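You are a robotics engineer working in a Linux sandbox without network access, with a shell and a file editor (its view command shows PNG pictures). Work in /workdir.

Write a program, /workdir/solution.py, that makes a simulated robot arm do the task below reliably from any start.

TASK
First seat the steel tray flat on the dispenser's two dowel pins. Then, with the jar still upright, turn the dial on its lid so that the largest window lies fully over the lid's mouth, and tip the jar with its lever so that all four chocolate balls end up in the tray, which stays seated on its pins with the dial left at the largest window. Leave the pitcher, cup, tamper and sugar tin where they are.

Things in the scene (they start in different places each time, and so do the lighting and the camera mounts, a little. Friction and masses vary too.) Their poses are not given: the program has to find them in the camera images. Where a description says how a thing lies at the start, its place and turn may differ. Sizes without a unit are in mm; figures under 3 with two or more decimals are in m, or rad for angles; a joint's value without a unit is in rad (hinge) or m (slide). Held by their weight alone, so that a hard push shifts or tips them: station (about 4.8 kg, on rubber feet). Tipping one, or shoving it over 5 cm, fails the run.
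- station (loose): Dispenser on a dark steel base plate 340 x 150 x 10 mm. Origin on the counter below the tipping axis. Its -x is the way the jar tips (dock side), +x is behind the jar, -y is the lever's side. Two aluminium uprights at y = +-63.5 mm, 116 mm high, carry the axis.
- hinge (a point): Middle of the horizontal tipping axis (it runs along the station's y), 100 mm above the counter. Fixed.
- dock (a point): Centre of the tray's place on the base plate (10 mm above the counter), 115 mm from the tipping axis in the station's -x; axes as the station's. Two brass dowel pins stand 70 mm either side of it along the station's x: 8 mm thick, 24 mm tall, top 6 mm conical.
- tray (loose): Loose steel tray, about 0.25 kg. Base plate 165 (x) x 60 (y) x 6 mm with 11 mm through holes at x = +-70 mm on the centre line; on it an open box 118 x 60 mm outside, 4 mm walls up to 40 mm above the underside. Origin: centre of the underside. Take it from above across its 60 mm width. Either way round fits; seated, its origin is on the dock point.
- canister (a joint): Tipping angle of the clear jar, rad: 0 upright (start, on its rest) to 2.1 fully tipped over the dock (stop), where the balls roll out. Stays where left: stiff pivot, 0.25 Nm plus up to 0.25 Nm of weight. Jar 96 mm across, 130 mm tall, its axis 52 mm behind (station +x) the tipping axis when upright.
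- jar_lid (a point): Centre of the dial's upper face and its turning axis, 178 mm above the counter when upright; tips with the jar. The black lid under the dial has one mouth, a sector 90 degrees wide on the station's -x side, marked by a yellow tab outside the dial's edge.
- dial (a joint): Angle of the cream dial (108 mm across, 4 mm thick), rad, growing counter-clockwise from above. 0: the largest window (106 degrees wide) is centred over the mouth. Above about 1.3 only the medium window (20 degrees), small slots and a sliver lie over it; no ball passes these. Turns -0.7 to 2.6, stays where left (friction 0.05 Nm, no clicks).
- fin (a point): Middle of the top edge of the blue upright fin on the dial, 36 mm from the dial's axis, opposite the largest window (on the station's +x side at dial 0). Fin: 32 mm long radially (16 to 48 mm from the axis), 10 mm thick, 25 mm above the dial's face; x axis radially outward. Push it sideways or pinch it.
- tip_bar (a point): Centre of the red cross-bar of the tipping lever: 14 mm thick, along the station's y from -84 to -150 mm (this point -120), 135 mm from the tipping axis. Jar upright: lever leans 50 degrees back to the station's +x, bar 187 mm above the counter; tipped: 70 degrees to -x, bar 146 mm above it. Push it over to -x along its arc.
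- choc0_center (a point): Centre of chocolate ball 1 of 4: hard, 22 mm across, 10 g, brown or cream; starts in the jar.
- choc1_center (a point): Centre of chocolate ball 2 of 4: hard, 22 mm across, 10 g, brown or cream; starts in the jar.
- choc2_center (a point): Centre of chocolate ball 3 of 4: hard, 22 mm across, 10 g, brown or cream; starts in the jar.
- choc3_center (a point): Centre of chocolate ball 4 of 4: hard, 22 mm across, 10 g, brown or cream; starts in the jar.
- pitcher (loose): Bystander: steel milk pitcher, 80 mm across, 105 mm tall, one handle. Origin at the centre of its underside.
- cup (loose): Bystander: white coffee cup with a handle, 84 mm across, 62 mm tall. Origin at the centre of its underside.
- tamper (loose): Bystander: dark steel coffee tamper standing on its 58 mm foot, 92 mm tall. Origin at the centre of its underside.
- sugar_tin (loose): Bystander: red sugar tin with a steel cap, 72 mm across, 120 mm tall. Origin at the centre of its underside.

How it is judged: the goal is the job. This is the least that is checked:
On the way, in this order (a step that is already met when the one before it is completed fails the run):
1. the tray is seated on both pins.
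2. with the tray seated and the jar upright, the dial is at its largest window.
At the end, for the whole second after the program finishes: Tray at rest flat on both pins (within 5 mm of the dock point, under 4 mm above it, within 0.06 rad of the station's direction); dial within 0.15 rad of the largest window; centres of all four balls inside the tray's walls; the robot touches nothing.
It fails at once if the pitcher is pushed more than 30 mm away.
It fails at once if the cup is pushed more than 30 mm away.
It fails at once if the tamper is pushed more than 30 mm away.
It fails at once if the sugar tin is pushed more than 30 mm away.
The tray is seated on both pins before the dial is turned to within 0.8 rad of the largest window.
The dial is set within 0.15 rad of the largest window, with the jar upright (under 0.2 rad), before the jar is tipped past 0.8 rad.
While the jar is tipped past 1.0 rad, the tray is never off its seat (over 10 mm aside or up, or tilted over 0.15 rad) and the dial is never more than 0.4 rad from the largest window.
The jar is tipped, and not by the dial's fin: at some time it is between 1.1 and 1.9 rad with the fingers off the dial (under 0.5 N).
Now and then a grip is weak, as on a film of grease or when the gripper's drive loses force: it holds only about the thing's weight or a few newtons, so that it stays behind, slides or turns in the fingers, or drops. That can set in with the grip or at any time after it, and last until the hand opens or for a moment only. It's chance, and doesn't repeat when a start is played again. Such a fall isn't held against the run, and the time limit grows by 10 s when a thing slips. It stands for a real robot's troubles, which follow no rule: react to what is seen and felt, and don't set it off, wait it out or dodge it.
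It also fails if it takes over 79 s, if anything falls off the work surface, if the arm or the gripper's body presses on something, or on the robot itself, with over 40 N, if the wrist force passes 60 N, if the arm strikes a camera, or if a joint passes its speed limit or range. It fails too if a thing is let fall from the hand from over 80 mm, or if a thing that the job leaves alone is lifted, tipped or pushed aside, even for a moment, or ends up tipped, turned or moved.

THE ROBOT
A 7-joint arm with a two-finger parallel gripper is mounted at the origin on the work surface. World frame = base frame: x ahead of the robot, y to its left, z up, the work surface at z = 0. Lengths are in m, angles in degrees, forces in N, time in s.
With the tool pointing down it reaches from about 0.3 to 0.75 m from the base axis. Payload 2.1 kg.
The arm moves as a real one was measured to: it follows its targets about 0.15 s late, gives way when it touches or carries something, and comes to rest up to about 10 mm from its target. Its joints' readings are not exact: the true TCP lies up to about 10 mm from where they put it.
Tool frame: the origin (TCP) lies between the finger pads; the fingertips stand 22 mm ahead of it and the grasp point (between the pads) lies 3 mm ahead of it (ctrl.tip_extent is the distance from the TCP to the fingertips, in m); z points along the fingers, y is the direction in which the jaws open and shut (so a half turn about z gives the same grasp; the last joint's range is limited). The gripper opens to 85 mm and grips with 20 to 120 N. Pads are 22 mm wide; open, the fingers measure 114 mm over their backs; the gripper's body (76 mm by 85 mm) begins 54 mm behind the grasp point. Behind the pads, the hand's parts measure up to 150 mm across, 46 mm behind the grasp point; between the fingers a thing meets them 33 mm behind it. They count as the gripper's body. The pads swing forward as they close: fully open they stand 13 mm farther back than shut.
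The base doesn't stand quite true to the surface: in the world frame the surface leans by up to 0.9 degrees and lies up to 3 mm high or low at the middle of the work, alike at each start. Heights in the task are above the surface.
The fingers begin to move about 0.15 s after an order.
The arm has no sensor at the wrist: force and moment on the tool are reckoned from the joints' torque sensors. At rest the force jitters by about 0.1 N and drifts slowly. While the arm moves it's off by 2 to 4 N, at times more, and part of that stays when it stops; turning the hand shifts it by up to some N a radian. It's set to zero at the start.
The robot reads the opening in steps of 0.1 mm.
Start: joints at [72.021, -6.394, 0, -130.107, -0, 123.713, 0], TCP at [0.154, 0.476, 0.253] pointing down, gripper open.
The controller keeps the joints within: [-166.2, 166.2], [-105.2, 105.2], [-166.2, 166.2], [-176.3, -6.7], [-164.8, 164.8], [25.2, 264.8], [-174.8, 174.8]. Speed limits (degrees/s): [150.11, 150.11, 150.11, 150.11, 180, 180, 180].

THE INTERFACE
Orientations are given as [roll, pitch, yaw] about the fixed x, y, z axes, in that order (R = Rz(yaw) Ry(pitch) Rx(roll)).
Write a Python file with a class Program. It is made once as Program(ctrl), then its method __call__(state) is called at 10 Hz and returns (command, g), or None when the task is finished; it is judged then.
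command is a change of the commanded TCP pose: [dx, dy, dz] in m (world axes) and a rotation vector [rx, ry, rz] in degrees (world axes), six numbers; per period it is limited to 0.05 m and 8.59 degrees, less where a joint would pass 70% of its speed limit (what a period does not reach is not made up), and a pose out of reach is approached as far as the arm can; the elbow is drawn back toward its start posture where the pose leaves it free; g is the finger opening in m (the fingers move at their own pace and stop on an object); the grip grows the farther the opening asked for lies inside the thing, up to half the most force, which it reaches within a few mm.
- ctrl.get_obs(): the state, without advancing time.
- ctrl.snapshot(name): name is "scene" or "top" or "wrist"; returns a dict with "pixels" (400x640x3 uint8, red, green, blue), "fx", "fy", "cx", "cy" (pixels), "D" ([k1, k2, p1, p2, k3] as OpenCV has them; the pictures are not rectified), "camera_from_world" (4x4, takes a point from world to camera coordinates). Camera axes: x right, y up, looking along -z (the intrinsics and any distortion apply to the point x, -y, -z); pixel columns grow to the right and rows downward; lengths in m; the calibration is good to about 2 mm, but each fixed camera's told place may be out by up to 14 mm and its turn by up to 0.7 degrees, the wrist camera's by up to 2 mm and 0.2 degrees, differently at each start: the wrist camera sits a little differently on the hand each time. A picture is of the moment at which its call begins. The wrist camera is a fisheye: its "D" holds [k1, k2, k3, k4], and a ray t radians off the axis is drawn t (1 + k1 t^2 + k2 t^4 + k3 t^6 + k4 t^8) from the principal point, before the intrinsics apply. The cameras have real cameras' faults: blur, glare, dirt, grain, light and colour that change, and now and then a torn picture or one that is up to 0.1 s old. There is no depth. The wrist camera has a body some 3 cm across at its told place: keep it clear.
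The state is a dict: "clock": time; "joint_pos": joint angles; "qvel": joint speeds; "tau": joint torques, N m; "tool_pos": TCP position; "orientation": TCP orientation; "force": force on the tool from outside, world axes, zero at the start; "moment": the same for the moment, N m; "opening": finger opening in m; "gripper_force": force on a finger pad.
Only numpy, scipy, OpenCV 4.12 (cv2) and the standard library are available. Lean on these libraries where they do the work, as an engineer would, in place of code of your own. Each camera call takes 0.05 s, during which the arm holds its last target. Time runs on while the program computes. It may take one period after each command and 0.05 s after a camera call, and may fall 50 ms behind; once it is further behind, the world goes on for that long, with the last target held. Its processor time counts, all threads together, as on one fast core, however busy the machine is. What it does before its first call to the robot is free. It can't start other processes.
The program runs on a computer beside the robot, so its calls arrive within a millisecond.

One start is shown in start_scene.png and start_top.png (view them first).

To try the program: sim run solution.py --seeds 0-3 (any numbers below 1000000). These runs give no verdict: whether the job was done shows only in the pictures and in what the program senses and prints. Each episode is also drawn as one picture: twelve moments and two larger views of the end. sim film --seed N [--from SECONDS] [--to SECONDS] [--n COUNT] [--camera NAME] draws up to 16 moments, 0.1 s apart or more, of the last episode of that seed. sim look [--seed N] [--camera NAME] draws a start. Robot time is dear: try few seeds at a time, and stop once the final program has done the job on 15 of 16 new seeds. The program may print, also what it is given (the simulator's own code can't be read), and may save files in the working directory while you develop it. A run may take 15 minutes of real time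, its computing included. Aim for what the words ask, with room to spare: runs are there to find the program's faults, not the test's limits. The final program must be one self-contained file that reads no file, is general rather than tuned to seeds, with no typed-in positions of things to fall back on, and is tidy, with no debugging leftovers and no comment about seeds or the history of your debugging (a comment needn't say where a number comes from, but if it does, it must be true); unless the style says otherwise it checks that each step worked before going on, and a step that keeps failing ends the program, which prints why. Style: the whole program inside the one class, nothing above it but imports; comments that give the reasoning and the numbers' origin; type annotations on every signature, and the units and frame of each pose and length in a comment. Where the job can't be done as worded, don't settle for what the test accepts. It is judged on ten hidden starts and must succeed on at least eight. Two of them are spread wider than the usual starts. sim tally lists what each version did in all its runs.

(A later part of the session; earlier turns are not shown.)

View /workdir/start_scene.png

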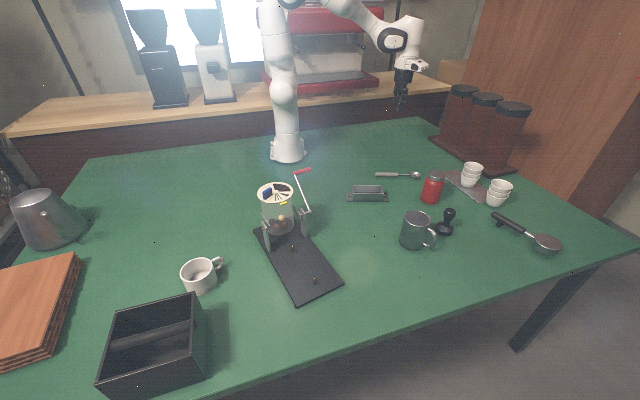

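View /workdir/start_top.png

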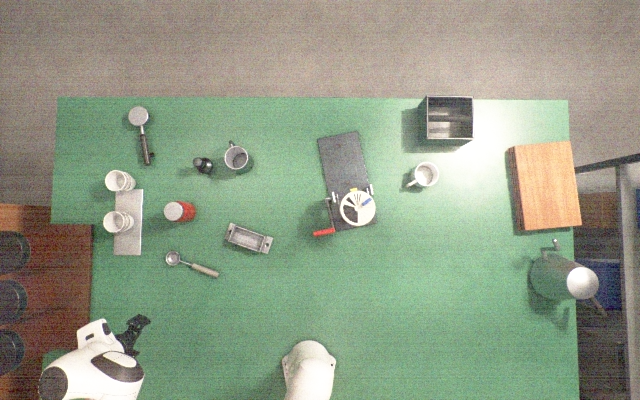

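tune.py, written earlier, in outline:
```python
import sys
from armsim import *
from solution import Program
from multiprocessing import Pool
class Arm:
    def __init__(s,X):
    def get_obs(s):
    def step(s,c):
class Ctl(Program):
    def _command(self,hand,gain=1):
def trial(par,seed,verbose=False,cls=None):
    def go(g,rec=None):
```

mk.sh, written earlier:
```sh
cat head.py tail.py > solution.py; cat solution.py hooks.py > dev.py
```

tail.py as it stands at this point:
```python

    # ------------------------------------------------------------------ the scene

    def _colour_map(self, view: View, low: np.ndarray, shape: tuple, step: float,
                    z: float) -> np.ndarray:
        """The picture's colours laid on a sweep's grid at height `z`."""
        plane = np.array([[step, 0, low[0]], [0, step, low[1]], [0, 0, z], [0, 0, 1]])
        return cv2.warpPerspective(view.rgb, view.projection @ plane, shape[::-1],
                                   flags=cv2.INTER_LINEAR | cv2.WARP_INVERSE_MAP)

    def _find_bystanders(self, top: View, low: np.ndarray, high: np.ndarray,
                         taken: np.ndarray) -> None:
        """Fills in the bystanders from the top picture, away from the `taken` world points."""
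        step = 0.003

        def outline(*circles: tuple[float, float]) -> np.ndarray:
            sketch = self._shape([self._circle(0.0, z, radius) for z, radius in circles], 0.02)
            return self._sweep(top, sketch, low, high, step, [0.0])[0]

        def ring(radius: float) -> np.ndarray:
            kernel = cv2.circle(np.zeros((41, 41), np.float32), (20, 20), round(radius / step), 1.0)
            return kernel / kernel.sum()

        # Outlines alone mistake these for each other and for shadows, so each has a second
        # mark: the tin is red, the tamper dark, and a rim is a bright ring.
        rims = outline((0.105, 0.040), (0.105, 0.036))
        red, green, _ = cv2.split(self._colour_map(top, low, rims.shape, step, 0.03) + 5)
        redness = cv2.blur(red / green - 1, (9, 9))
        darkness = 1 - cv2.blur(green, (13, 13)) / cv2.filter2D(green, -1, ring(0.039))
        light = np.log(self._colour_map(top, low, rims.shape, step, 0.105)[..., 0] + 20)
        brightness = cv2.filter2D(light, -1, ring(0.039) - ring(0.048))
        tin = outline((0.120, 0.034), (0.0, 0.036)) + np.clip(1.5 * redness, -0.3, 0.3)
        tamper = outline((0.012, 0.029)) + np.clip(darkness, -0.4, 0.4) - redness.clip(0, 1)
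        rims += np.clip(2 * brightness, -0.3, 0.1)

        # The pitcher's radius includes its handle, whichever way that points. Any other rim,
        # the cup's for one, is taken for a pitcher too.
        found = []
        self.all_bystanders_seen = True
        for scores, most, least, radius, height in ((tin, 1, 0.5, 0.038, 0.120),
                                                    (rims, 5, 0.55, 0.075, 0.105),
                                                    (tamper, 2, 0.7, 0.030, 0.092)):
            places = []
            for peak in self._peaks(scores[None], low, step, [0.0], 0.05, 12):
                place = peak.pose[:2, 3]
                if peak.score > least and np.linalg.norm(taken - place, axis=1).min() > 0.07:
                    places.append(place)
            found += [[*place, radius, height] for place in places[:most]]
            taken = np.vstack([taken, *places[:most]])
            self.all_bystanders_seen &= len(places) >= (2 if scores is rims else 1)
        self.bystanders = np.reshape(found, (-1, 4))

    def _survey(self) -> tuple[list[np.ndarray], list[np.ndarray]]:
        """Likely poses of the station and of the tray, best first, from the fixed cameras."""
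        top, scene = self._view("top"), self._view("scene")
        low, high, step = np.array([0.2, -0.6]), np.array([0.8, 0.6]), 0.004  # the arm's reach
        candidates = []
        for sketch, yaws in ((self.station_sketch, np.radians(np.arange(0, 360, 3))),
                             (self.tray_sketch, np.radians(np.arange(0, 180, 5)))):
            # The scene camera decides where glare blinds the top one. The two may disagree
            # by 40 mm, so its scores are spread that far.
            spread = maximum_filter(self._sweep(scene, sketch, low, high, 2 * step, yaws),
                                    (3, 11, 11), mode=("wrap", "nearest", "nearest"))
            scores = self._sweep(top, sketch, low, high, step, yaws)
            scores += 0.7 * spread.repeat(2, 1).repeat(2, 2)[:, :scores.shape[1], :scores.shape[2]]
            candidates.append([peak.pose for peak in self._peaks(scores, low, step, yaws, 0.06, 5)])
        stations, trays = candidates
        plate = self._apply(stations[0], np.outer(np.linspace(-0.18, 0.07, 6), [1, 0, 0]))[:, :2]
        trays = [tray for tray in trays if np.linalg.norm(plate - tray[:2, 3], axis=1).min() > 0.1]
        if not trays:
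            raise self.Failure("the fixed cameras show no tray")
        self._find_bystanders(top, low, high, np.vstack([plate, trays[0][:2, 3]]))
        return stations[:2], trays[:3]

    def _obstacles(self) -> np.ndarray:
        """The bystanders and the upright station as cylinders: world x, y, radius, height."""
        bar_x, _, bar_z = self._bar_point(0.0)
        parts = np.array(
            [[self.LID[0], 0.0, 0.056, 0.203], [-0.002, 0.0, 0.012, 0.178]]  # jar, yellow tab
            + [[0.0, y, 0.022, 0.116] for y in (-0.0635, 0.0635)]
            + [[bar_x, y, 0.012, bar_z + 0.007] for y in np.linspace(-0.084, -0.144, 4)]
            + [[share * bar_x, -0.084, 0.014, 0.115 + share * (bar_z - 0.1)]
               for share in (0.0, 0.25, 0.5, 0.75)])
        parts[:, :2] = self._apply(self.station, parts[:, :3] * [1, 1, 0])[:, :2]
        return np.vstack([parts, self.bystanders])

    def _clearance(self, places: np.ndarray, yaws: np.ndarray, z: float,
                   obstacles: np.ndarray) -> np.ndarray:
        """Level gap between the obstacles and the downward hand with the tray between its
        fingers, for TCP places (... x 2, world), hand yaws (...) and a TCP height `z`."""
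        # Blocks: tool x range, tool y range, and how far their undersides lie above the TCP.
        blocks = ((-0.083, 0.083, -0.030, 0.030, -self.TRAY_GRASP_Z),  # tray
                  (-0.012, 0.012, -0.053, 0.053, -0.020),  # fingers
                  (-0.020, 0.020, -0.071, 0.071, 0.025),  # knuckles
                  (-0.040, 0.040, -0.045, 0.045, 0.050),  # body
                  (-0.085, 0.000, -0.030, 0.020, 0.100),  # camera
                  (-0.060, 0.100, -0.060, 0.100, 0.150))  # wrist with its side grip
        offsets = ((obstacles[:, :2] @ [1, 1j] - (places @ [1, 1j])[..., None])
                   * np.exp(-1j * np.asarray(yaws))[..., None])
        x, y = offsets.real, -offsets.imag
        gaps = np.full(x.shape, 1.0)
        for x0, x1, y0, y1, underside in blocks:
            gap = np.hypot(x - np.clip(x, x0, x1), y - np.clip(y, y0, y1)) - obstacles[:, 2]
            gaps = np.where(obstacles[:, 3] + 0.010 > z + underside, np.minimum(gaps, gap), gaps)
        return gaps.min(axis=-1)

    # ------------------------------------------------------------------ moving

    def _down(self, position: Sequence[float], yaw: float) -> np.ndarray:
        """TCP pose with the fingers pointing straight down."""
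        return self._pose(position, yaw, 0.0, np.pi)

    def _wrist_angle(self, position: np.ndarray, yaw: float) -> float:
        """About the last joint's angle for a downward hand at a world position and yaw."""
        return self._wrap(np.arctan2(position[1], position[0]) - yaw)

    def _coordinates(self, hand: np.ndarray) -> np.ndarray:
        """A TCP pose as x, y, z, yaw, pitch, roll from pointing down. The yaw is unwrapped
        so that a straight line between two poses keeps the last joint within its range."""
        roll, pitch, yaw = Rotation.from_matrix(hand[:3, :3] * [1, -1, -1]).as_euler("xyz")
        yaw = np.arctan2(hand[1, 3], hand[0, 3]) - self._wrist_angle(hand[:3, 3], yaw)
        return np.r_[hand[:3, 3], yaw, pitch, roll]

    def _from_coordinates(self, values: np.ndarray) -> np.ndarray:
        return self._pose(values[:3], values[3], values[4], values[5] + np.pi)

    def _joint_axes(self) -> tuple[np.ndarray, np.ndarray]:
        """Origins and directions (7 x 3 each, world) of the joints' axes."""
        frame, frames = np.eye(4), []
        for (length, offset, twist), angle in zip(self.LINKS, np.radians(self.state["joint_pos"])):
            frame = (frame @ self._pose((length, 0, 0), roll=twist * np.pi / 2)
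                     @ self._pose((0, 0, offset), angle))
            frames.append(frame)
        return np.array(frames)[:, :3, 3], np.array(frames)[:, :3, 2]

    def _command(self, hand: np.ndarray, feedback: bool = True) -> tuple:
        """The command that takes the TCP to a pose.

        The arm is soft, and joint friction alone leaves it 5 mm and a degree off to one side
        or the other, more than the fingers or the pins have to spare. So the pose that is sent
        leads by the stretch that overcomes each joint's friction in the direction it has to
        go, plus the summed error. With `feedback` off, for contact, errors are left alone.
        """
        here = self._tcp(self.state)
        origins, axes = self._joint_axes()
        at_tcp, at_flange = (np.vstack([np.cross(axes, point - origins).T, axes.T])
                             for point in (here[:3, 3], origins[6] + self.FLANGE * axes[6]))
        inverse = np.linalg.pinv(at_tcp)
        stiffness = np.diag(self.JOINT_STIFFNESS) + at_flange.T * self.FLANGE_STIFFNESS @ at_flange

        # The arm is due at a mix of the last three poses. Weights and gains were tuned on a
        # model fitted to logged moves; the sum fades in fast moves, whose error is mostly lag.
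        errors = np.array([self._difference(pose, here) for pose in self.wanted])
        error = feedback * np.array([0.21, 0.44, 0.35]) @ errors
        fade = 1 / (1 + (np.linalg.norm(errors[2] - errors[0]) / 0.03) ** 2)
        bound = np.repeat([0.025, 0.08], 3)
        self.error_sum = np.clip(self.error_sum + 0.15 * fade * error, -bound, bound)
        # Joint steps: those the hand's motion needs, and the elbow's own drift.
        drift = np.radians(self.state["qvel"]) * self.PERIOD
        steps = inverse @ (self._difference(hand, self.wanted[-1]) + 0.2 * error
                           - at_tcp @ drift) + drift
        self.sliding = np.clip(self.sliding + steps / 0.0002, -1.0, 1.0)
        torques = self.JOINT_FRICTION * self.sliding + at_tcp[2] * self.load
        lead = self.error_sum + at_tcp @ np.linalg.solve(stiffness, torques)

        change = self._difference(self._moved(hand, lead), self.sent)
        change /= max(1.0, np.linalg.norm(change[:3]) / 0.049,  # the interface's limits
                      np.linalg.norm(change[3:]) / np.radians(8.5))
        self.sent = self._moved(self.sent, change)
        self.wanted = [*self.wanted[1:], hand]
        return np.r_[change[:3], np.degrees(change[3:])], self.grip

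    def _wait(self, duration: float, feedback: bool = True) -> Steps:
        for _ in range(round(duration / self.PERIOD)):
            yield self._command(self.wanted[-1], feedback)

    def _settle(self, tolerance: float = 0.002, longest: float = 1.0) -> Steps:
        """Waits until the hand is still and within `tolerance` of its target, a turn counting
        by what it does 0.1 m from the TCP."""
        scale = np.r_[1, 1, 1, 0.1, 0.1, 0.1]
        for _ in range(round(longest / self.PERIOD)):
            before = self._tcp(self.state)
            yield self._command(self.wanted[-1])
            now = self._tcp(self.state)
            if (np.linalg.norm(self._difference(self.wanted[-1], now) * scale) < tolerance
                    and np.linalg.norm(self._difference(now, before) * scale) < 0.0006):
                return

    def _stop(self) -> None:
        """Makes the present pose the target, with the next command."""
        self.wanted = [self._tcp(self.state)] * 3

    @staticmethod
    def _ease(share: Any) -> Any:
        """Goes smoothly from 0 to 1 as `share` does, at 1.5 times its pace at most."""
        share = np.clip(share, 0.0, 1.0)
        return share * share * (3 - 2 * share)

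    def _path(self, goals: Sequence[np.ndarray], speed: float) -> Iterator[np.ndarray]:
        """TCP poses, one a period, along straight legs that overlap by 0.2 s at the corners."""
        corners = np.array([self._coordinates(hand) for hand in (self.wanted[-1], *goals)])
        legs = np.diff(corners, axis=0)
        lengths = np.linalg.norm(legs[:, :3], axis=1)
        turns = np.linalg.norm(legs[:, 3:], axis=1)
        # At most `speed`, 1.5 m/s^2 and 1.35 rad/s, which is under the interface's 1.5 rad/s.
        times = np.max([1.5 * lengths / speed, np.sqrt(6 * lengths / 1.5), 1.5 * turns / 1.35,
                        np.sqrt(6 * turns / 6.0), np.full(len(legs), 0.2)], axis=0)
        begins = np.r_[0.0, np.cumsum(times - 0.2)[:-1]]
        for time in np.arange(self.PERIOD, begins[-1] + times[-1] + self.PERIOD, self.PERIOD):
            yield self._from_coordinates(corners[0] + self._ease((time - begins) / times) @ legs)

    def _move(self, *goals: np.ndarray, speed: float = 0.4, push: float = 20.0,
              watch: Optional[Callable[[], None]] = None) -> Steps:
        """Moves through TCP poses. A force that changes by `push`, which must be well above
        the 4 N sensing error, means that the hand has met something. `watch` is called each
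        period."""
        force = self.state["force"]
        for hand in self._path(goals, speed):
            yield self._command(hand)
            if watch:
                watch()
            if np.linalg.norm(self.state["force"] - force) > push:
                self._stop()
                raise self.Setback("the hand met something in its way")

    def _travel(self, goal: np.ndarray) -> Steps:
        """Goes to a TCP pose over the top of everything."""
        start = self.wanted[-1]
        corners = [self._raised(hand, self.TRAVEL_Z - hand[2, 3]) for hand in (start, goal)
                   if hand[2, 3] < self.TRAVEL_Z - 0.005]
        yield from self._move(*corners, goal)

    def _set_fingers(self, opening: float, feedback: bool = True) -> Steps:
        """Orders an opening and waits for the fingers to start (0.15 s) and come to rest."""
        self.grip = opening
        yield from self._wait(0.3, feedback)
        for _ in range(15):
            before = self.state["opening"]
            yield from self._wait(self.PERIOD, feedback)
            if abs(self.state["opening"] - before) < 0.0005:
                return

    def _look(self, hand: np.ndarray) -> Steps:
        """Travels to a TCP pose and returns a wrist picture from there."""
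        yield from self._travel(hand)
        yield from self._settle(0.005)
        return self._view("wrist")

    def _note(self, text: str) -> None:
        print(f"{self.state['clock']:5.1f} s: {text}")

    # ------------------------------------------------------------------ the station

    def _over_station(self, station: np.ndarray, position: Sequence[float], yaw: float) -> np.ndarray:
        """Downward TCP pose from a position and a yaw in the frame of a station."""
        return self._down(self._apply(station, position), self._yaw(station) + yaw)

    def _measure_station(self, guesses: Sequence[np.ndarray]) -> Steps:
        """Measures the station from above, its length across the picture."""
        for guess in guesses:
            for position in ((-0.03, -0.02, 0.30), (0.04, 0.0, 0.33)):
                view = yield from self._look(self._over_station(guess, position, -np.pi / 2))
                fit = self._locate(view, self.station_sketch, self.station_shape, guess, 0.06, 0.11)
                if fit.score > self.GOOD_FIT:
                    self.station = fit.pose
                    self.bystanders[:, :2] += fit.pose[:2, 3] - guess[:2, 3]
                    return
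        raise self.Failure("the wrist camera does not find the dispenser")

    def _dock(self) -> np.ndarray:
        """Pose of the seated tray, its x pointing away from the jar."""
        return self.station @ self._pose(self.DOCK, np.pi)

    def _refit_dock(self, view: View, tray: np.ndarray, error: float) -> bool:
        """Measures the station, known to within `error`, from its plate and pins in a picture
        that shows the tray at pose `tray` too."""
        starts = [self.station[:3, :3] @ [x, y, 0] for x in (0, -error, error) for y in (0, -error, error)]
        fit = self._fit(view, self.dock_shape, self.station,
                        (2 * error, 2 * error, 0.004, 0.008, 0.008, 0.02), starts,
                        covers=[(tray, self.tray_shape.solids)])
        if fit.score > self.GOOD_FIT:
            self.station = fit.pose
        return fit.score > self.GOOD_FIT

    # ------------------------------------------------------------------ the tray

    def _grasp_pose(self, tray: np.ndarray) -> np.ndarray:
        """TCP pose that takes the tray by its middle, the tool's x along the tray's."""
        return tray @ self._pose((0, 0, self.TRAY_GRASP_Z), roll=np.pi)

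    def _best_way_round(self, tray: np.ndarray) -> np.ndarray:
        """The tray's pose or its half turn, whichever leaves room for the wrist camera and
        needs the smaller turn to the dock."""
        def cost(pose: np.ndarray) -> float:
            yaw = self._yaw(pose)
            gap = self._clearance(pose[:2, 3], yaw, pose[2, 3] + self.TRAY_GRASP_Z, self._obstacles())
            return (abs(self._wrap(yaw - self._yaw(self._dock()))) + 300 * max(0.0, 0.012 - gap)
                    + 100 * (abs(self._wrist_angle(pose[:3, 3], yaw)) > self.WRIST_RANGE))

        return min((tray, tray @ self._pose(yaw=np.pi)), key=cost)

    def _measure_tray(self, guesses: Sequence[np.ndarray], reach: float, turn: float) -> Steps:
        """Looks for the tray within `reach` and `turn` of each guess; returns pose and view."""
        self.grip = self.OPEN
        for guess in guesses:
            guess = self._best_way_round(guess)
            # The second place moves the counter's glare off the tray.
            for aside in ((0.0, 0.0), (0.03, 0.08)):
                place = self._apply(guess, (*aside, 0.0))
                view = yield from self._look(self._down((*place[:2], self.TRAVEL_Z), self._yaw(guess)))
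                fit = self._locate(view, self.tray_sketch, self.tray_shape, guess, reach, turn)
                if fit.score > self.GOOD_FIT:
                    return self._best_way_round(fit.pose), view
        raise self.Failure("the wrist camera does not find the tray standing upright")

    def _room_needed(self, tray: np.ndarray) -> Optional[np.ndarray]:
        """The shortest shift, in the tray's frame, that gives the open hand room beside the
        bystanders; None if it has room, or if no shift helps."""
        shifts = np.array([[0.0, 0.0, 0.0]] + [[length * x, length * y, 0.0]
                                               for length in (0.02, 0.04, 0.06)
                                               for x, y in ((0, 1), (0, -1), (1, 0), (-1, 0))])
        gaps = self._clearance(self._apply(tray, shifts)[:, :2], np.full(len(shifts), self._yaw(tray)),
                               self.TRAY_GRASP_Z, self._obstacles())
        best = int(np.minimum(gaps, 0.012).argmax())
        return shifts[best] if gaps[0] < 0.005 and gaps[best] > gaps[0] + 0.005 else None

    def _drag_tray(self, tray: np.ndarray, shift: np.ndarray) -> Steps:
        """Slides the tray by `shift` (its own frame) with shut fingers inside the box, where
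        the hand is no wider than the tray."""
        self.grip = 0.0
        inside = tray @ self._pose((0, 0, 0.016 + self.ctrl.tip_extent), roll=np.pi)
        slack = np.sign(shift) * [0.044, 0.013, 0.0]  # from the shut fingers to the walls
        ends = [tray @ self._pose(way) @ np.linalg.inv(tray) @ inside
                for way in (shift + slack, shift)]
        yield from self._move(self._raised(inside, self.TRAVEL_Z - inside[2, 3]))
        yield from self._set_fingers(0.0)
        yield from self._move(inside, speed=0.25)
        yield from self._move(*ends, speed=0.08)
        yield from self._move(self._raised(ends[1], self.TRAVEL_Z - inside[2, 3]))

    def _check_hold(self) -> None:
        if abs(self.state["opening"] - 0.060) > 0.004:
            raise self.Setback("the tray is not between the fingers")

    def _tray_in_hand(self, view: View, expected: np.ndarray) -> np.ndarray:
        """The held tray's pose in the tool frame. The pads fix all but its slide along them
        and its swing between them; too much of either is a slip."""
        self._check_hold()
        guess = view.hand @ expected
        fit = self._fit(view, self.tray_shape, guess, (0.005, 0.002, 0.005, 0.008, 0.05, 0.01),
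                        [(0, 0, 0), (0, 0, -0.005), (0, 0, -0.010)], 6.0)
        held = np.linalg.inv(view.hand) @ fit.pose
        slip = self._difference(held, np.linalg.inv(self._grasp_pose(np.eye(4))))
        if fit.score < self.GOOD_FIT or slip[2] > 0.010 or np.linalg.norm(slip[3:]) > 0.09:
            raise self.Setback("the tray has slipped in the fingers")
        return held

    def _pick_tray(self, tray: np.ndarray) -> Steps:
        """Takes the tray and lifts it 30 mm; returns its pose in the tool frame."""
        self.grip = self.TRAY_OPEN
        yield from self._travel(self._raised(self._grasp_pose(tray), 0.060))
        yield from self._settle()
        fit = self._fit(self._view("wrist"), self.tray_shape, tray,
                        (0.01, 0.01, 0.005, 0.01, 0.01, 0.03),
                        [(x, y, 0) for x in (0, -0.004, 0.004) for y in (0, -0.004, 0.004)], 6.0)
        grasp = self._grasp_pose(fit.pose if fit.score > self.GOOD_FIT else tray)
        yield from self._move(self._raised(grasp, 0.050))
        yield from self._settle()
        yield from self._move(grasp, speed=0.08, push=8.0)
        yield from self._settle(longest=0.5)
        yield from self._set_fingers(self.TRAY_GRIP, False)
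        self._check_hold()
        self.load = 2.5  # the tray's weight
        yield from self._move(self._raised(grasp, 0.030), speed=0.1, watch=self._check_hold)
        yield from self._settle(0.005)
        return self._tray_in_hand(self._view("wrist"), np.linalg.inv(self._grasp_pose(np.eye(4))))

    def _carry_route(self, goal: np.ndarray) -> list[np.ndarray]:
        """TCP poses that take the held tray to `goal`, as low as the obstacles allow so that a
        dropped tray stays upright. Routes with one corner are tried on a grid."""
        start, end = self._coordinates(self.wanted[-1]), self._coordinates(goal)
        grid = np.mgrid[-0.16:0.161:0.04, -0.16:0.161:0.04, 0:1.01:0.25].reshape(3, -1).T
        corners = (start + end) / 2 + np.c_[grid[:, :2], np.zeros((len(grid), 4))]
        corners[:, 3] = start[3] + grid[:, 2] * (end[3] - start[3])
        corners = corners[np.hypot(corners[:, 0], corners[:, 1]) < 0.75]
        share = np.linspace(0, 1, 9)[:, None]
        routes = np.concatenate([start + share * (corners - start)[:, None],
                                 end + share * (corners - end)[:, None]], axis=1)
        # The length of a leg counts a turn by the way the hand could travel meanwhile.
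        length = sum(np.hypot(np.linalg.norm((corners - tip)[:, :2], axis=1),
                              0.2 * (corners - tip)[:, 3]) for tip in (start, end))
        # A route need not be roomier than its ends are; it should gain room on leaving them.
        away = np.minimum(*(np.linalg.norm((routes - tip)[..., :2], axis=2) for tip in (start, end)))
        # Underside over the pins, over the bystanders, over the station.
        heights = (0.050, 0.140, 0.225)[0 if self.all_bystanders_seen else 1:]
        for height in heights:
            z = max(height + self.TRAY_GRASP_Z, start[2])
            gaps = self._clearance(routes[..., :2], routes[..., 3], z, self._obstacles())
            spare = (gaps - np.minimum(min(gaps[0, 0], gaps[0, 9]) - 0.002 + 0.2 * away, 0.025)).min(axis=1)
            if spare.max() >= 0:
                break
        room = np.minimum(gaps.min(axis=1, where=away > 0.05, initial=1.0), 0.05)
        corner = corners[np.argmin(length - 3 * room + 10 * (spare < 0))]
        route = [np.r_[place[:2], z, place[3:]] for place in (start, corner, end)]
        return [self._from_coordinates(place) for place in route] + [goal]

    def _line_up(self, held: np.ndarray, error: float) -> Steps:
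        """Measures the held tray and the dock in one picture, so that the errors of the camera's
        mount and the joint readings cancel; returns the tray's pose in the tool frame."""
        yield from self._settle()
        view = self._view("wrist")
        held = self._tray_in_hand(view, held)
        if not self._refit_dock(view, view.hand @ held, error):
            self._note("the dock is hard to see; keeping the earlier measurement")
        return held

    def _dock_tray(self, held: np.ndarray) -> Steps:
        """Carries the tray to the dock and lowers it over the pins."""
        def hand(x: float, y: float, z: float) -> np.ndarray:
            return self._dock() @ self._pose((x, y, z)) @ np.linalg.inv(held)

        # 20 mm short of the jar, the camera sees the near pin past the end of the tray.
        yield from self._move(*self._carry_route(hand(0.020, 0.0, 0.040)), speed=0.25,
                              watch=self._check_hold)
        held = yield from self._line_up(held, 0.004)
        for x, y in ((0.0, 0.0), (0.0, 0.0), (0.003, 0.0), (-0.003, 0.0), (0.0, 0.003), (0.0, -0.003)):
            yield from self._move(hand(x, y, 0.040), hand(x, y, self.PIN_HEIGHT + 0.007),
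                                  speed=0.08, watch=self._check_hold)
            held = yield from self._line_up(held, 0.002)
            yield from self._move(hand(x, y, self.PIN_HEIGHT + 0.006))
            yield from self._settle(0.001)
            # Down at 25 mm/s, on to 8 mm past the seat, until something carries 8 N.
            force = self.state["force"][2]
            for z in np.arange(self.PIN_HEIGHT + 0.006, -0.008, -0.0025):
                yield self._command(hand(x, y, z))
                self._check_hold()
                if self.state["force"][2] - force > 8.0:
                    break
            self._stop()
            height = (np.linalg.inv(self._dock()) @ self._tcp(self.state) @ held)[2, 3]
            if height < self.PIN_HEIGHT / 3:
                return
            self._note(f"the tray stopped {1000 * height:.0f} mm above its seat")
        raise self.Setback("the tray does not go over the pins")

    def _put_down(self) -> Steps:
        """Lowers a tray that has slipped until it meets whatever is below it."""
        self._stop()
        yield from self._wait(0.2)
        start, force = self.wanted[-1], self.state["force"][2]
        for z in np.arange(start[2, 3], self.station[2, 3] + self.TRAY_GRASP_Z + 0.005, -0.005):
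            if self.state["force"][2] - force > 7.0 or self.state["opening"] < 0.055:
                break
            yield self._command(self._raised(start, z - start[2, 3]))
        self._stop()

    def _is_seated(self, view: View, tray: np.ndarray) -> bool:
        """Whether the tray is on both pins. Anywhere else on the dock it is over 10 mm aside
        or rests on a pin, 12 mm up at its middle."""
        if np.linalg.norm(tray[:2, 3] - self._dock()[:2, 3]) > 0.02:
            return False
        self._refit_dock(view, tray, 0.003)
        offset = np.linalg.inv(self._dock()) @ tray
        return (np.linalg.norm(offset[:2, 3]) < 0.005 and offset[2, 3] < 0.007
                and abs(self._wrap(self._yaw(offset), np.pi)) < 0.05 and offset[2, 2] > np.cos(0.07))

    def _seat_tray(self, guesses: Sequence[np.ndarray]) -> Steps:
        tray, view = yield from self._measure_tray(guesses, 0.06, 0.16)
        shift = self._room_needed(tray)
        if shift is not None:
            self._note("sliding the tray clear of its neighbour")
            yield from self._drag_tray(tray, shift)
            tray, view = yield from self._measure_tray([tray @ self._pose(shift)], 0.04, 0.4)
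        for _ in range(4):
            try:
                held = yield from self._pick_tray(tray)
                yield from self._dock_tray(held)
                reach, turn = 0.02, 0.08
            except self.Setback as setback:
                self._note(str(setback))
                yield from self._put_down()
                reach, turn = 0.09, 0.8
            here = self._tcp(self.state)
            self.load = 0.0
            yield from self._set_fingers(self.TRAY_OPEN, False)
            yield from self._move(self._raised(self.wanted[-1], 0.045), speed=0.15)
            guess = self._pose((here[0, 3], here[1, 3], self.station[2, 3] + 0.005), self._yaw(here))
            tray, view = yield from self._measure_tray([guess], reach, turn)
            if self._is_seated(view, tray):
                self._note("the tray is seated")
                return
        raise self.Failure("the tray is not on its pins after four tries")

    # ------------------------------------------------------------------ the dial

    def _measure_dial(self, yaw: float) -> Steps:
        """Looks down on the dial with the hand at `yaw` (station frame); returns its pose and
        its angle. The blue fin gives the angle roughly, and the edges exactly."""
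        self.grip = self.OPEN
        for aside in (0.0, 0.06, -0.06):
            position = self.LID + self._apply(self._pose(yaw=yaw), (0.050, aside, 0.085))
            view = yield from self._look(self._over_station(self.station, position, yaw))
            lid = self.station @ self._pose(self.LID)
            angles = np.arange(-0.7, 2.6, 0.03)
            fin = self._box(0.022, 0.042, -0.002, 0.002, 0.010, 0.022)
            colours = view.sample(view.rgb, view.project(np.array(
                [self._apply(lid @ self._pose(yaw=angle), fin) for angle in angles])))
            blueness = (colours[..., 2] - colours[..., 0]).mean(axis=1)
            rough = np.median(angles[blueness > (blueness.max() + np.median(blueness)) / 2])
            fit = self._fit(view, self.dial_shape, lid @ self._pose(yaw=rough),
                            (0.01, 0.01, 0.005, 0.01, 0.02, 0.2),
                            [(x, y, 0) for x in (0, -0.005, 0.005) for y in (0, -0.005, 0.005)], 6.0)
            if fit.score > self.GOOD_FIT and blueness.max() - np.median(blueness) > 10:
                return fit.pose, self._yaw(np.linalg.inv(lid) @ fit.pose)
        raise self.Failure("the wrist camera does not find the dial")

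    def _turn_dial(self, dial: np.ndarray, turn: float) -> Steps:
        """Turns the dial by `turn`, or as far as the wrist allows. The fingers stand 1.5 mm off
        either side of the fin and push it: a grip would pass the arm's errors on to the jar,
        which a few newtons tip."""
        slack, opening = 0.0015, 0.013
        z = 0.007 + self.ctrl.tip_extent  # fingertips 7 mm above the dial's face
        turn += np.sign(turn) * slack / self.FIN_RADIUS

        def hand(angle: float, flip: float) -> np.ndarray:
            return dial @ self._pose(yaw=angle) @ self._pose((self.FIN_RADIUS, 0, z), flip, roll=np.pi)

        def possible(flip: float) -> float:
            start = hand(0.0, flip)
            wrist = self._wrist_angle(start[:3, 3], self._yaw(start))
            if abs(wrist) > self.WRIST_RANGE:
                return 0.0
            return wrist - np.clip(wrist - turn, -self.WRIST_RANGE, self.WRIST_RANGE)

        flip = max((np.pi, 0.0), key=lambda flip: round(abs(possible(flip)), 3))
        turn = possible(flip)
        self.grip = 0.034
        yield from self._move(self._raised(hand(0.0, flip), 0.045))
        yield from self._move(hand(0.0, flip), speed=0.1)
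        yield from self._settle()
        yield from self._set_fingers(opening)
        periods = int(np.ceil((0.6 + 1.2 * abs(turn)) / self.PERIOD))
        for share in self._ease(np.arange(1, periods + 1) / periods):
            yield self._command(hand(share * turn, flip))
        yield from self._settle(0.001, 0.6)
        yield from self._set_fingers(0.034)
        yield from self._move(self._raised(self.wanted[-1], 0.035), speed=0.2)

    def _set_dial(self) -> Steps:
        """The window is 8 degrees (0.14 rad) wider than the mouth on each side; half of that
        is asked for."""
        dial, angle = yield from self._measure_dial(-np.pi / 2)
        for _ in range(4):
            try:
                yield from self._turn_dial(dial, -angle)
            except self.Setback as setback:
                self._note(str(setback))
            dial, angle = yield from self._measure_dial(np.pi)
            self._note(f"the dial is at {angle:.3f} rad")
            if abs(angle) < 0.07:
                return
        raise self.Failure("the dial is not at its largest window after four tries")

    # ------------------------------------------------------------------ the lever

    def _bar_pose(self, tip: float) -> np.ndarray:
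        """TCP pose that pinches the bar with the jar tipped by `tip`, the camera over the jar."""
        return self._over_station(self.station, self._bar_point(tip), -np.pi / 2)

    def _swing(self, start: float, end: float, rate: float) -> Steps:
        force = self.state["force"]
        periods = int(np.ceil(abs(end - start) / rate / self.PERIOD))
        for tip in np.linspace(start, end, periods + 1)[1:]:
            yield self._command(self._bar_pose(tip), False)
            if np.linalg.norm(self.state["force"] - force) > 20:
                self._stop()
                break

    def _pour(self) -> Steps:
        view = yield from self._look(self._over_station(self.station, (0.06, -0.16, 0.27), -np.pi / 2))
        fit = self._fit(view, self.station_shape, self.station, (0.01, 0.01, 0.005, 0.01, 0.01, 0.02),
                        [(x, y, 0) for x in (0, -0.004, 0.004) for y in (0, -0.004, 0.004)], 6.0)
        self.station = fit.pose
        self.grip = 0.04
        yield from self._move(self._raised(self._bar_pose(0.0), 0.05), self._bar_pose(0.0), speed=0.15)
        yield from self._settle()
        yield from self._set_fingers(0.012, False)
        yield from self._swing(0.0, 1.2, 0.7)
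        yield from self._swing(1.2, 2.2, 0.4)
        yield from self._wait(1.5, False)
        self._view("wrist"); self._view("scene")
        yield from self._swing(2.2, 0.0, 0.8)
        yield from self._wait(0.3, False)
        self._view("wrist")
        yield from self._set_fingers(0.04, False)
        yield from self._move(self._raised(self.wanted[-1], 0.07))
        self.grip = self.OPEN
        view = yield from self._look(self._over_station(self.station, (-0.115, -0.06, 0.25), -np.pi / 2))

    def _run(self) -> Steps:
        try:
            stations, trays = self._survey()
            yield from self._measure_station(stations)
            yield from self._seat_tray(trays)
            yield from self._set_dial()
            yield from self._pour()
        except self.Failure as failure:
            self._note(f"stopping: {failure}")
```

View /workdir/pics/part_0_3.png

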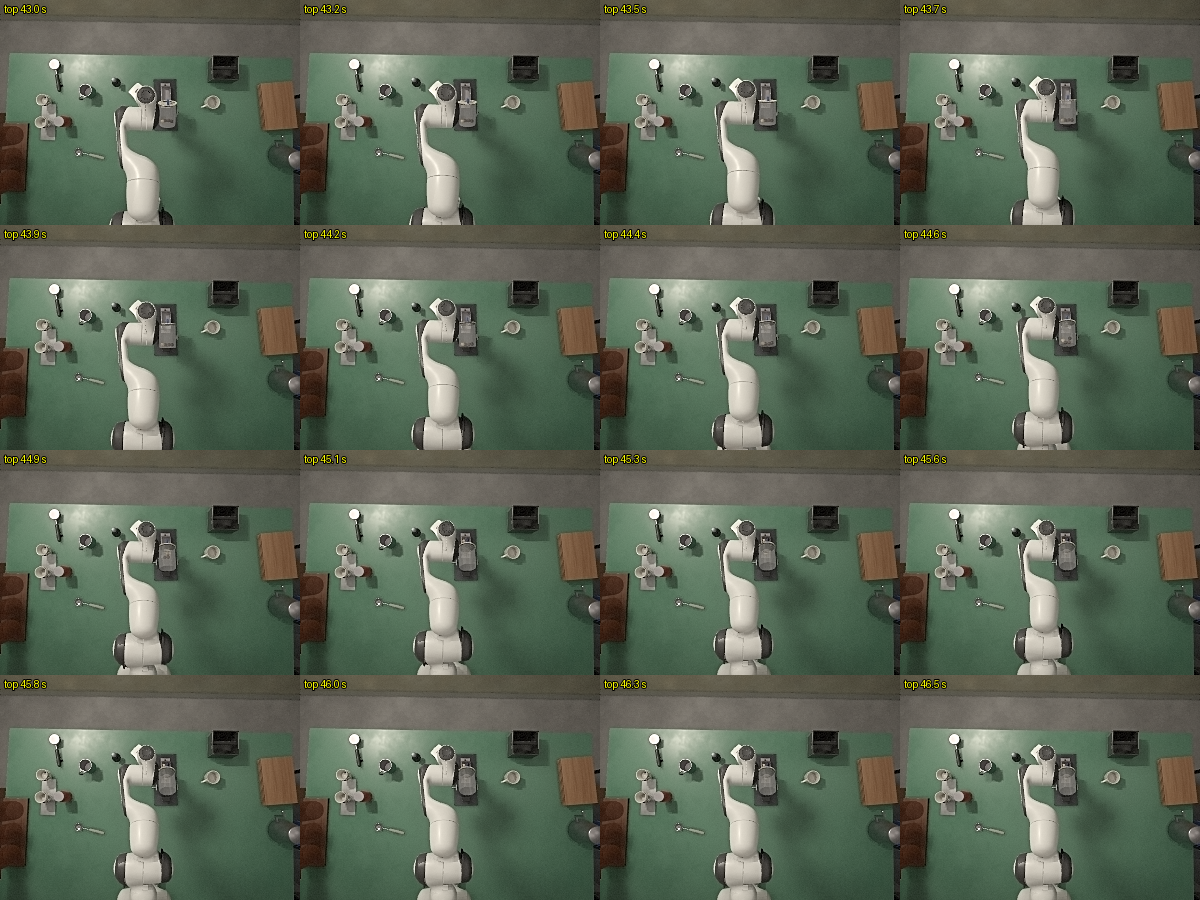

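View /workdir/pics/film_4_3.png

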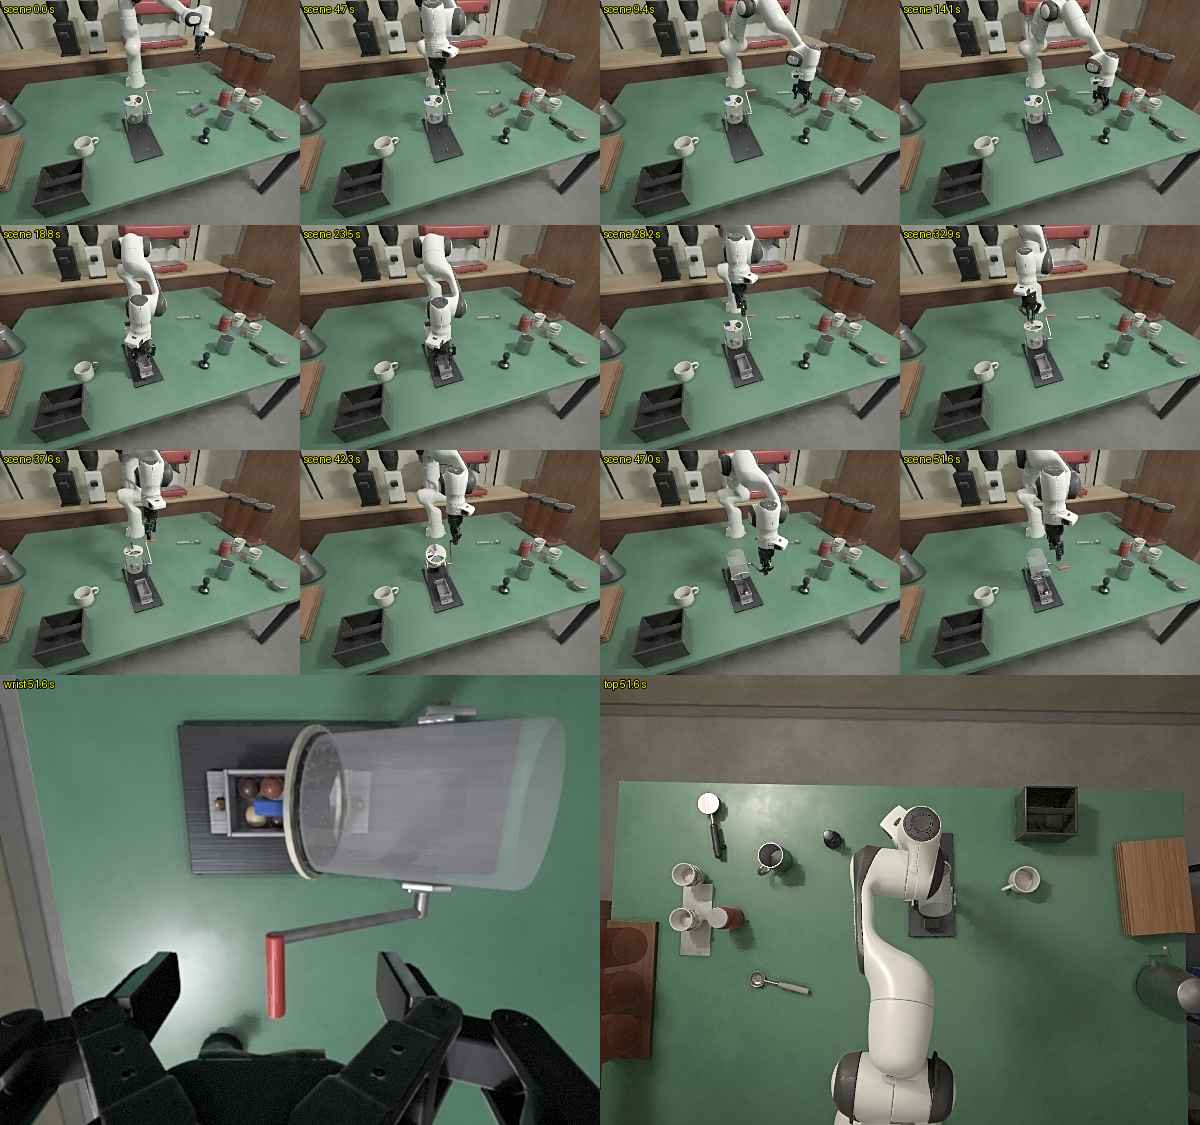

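```bash
cd /workdir; python3 - <<'E'
s=open('tail.py').read()
s=s.replace('''        lead = self.error_sum + at_tcp @ np.linalg.solve(stiffness, torques)
''','''        lead = self.error_sum + at_tcp @ np.linalg.solve(stiffness, torques)
        # Leading by part of the change of speed keeps the arm's mass from overshooting.
        lead[:3] += self.KA * (hand - 2 * self.wanted[-1] + self.wanted[-2])[:3, 3]
''')
open('tail.py','w').write(s)
E
sh mk.sh; cat > tune2.py <<'E'
from tune import *
def f(a):
  class C(Program):
    KA=a[0]
    if a[1]: _ease=staticmethod(lambda u:(lambda u:u**3*(10-15*u+6*u*u))(np.clip(u,0,1)))
  out=[]
  for seed in range(2):
    rg=np.random.default_rng(seed);X=X0.copy();X[:7]*=np.exp(rg.normal(0,.1,7));A=Arm(X);P=C(A);o=[]
    def go(g):
      E=[]
      for c,_ in g: A.step(c);P.state=A.get_obs();E.append(P._difference(P._tcp(P.state),P.wanted[-1])[:3]*1000)
      return np.array(E)
    for p,y,v in (([.5,.3,.25],.5,.4),([.5,.3,.09],.5,.4),([.5,.3,.03],.5,.08),([.5,.3,.06],.5,.1),([.7,-.1,.06],0,.25),([.68,-.1,.05],0,.08),([.68,-.1,.25],0,.4),([.5,-.1,.25],1.5,.4)):
      d=np.array(p)-P.wanted[-1][:3,3];d/=np.linalg.norm(d);go(P._move(P._down(p,y),speed=v));E=go(P._settle(.002,2.));o.append(((E@d).max(),len(E)))
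    out.append(o)
  return a,np.mean(out,0).T
with Pool(4) as p:
  for a,r in p.map(f,[(k,q) for k in (0,.5,1,1.5,2) for q in (0,1)]): print(a,*r,r.mean(1))
E
OMP_NUM_THREADS=1 python3 tune2.py
```

```text
(0, 0) [ 4.78 10.11  3.05  4.92  5.49  1.97  9.21  1.44] [8.  9.5 5.  7.  8.5 7.5 7.  6. ] [5.12 7.31]
(0, 1) [ 4.49 11.24  3.82  5.39  4.07  1.96 11.36  2.  ] [7.  9.5 5.  7.  7.  7.5 9.  7. ] [5.54 7.38]
(0.5, 0) [2.01 5.06 2.04 2.13 3.87 1.77 4.02 0.99] [ 6.   7.   3.5  5.5 10.   7.5  6.5  5.5] [2.74 6.44]
(0.5, 1) [2.24 5.36 2.77 2.43 3.55 1.84 3.94 1.3 ] [5.5 8.  4.  5.  8.  8.  6.  4.5] [2.93 6.12]
(1, 0) [3.29 3.41 1.63 0.99 3.84 1.83 3.96 1.25] [ 8.5  9.5  1.5  4.5 11.5  7.   8.5  5.5] [2.52 7.06]
(1, 1) [3.26 4.17 1.65 1.06 3.64 1.81 4.42 1.11] [8.  9.5 2.  5.  8.  6.  7.5 5. ] [2.64 6.38]
(1.5, 0) [5.19 6.33 1.19 1.67 3.78 2.36 6.51 1.6 ] [10.5 11.   3.   6.  12.   7.5 10.   5. ] [3.58 8.12]
(1.5, 1) [5.17 6.58 1.93 1.93 4.02 2.3  6.87 1.52] [ 9.5 11.   5.   6.5  9.   7.5 10.5  5. ] [3.79 8.  ]
(2, 0) [6.81 8.61 2.04 2.15 4.79 2.73 8.29 2.2 ] [11.  12.   7.5  8.  12.   8.  11.5  7. ] [4.7  9.62]
(2, 1) [ 6.73 10.98  2.68  2.03  4.25  2.8  10.59  2.07] [10.5 12.   7.   9.  11.   8.  11.   5.5] [5.27 9.25]
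```

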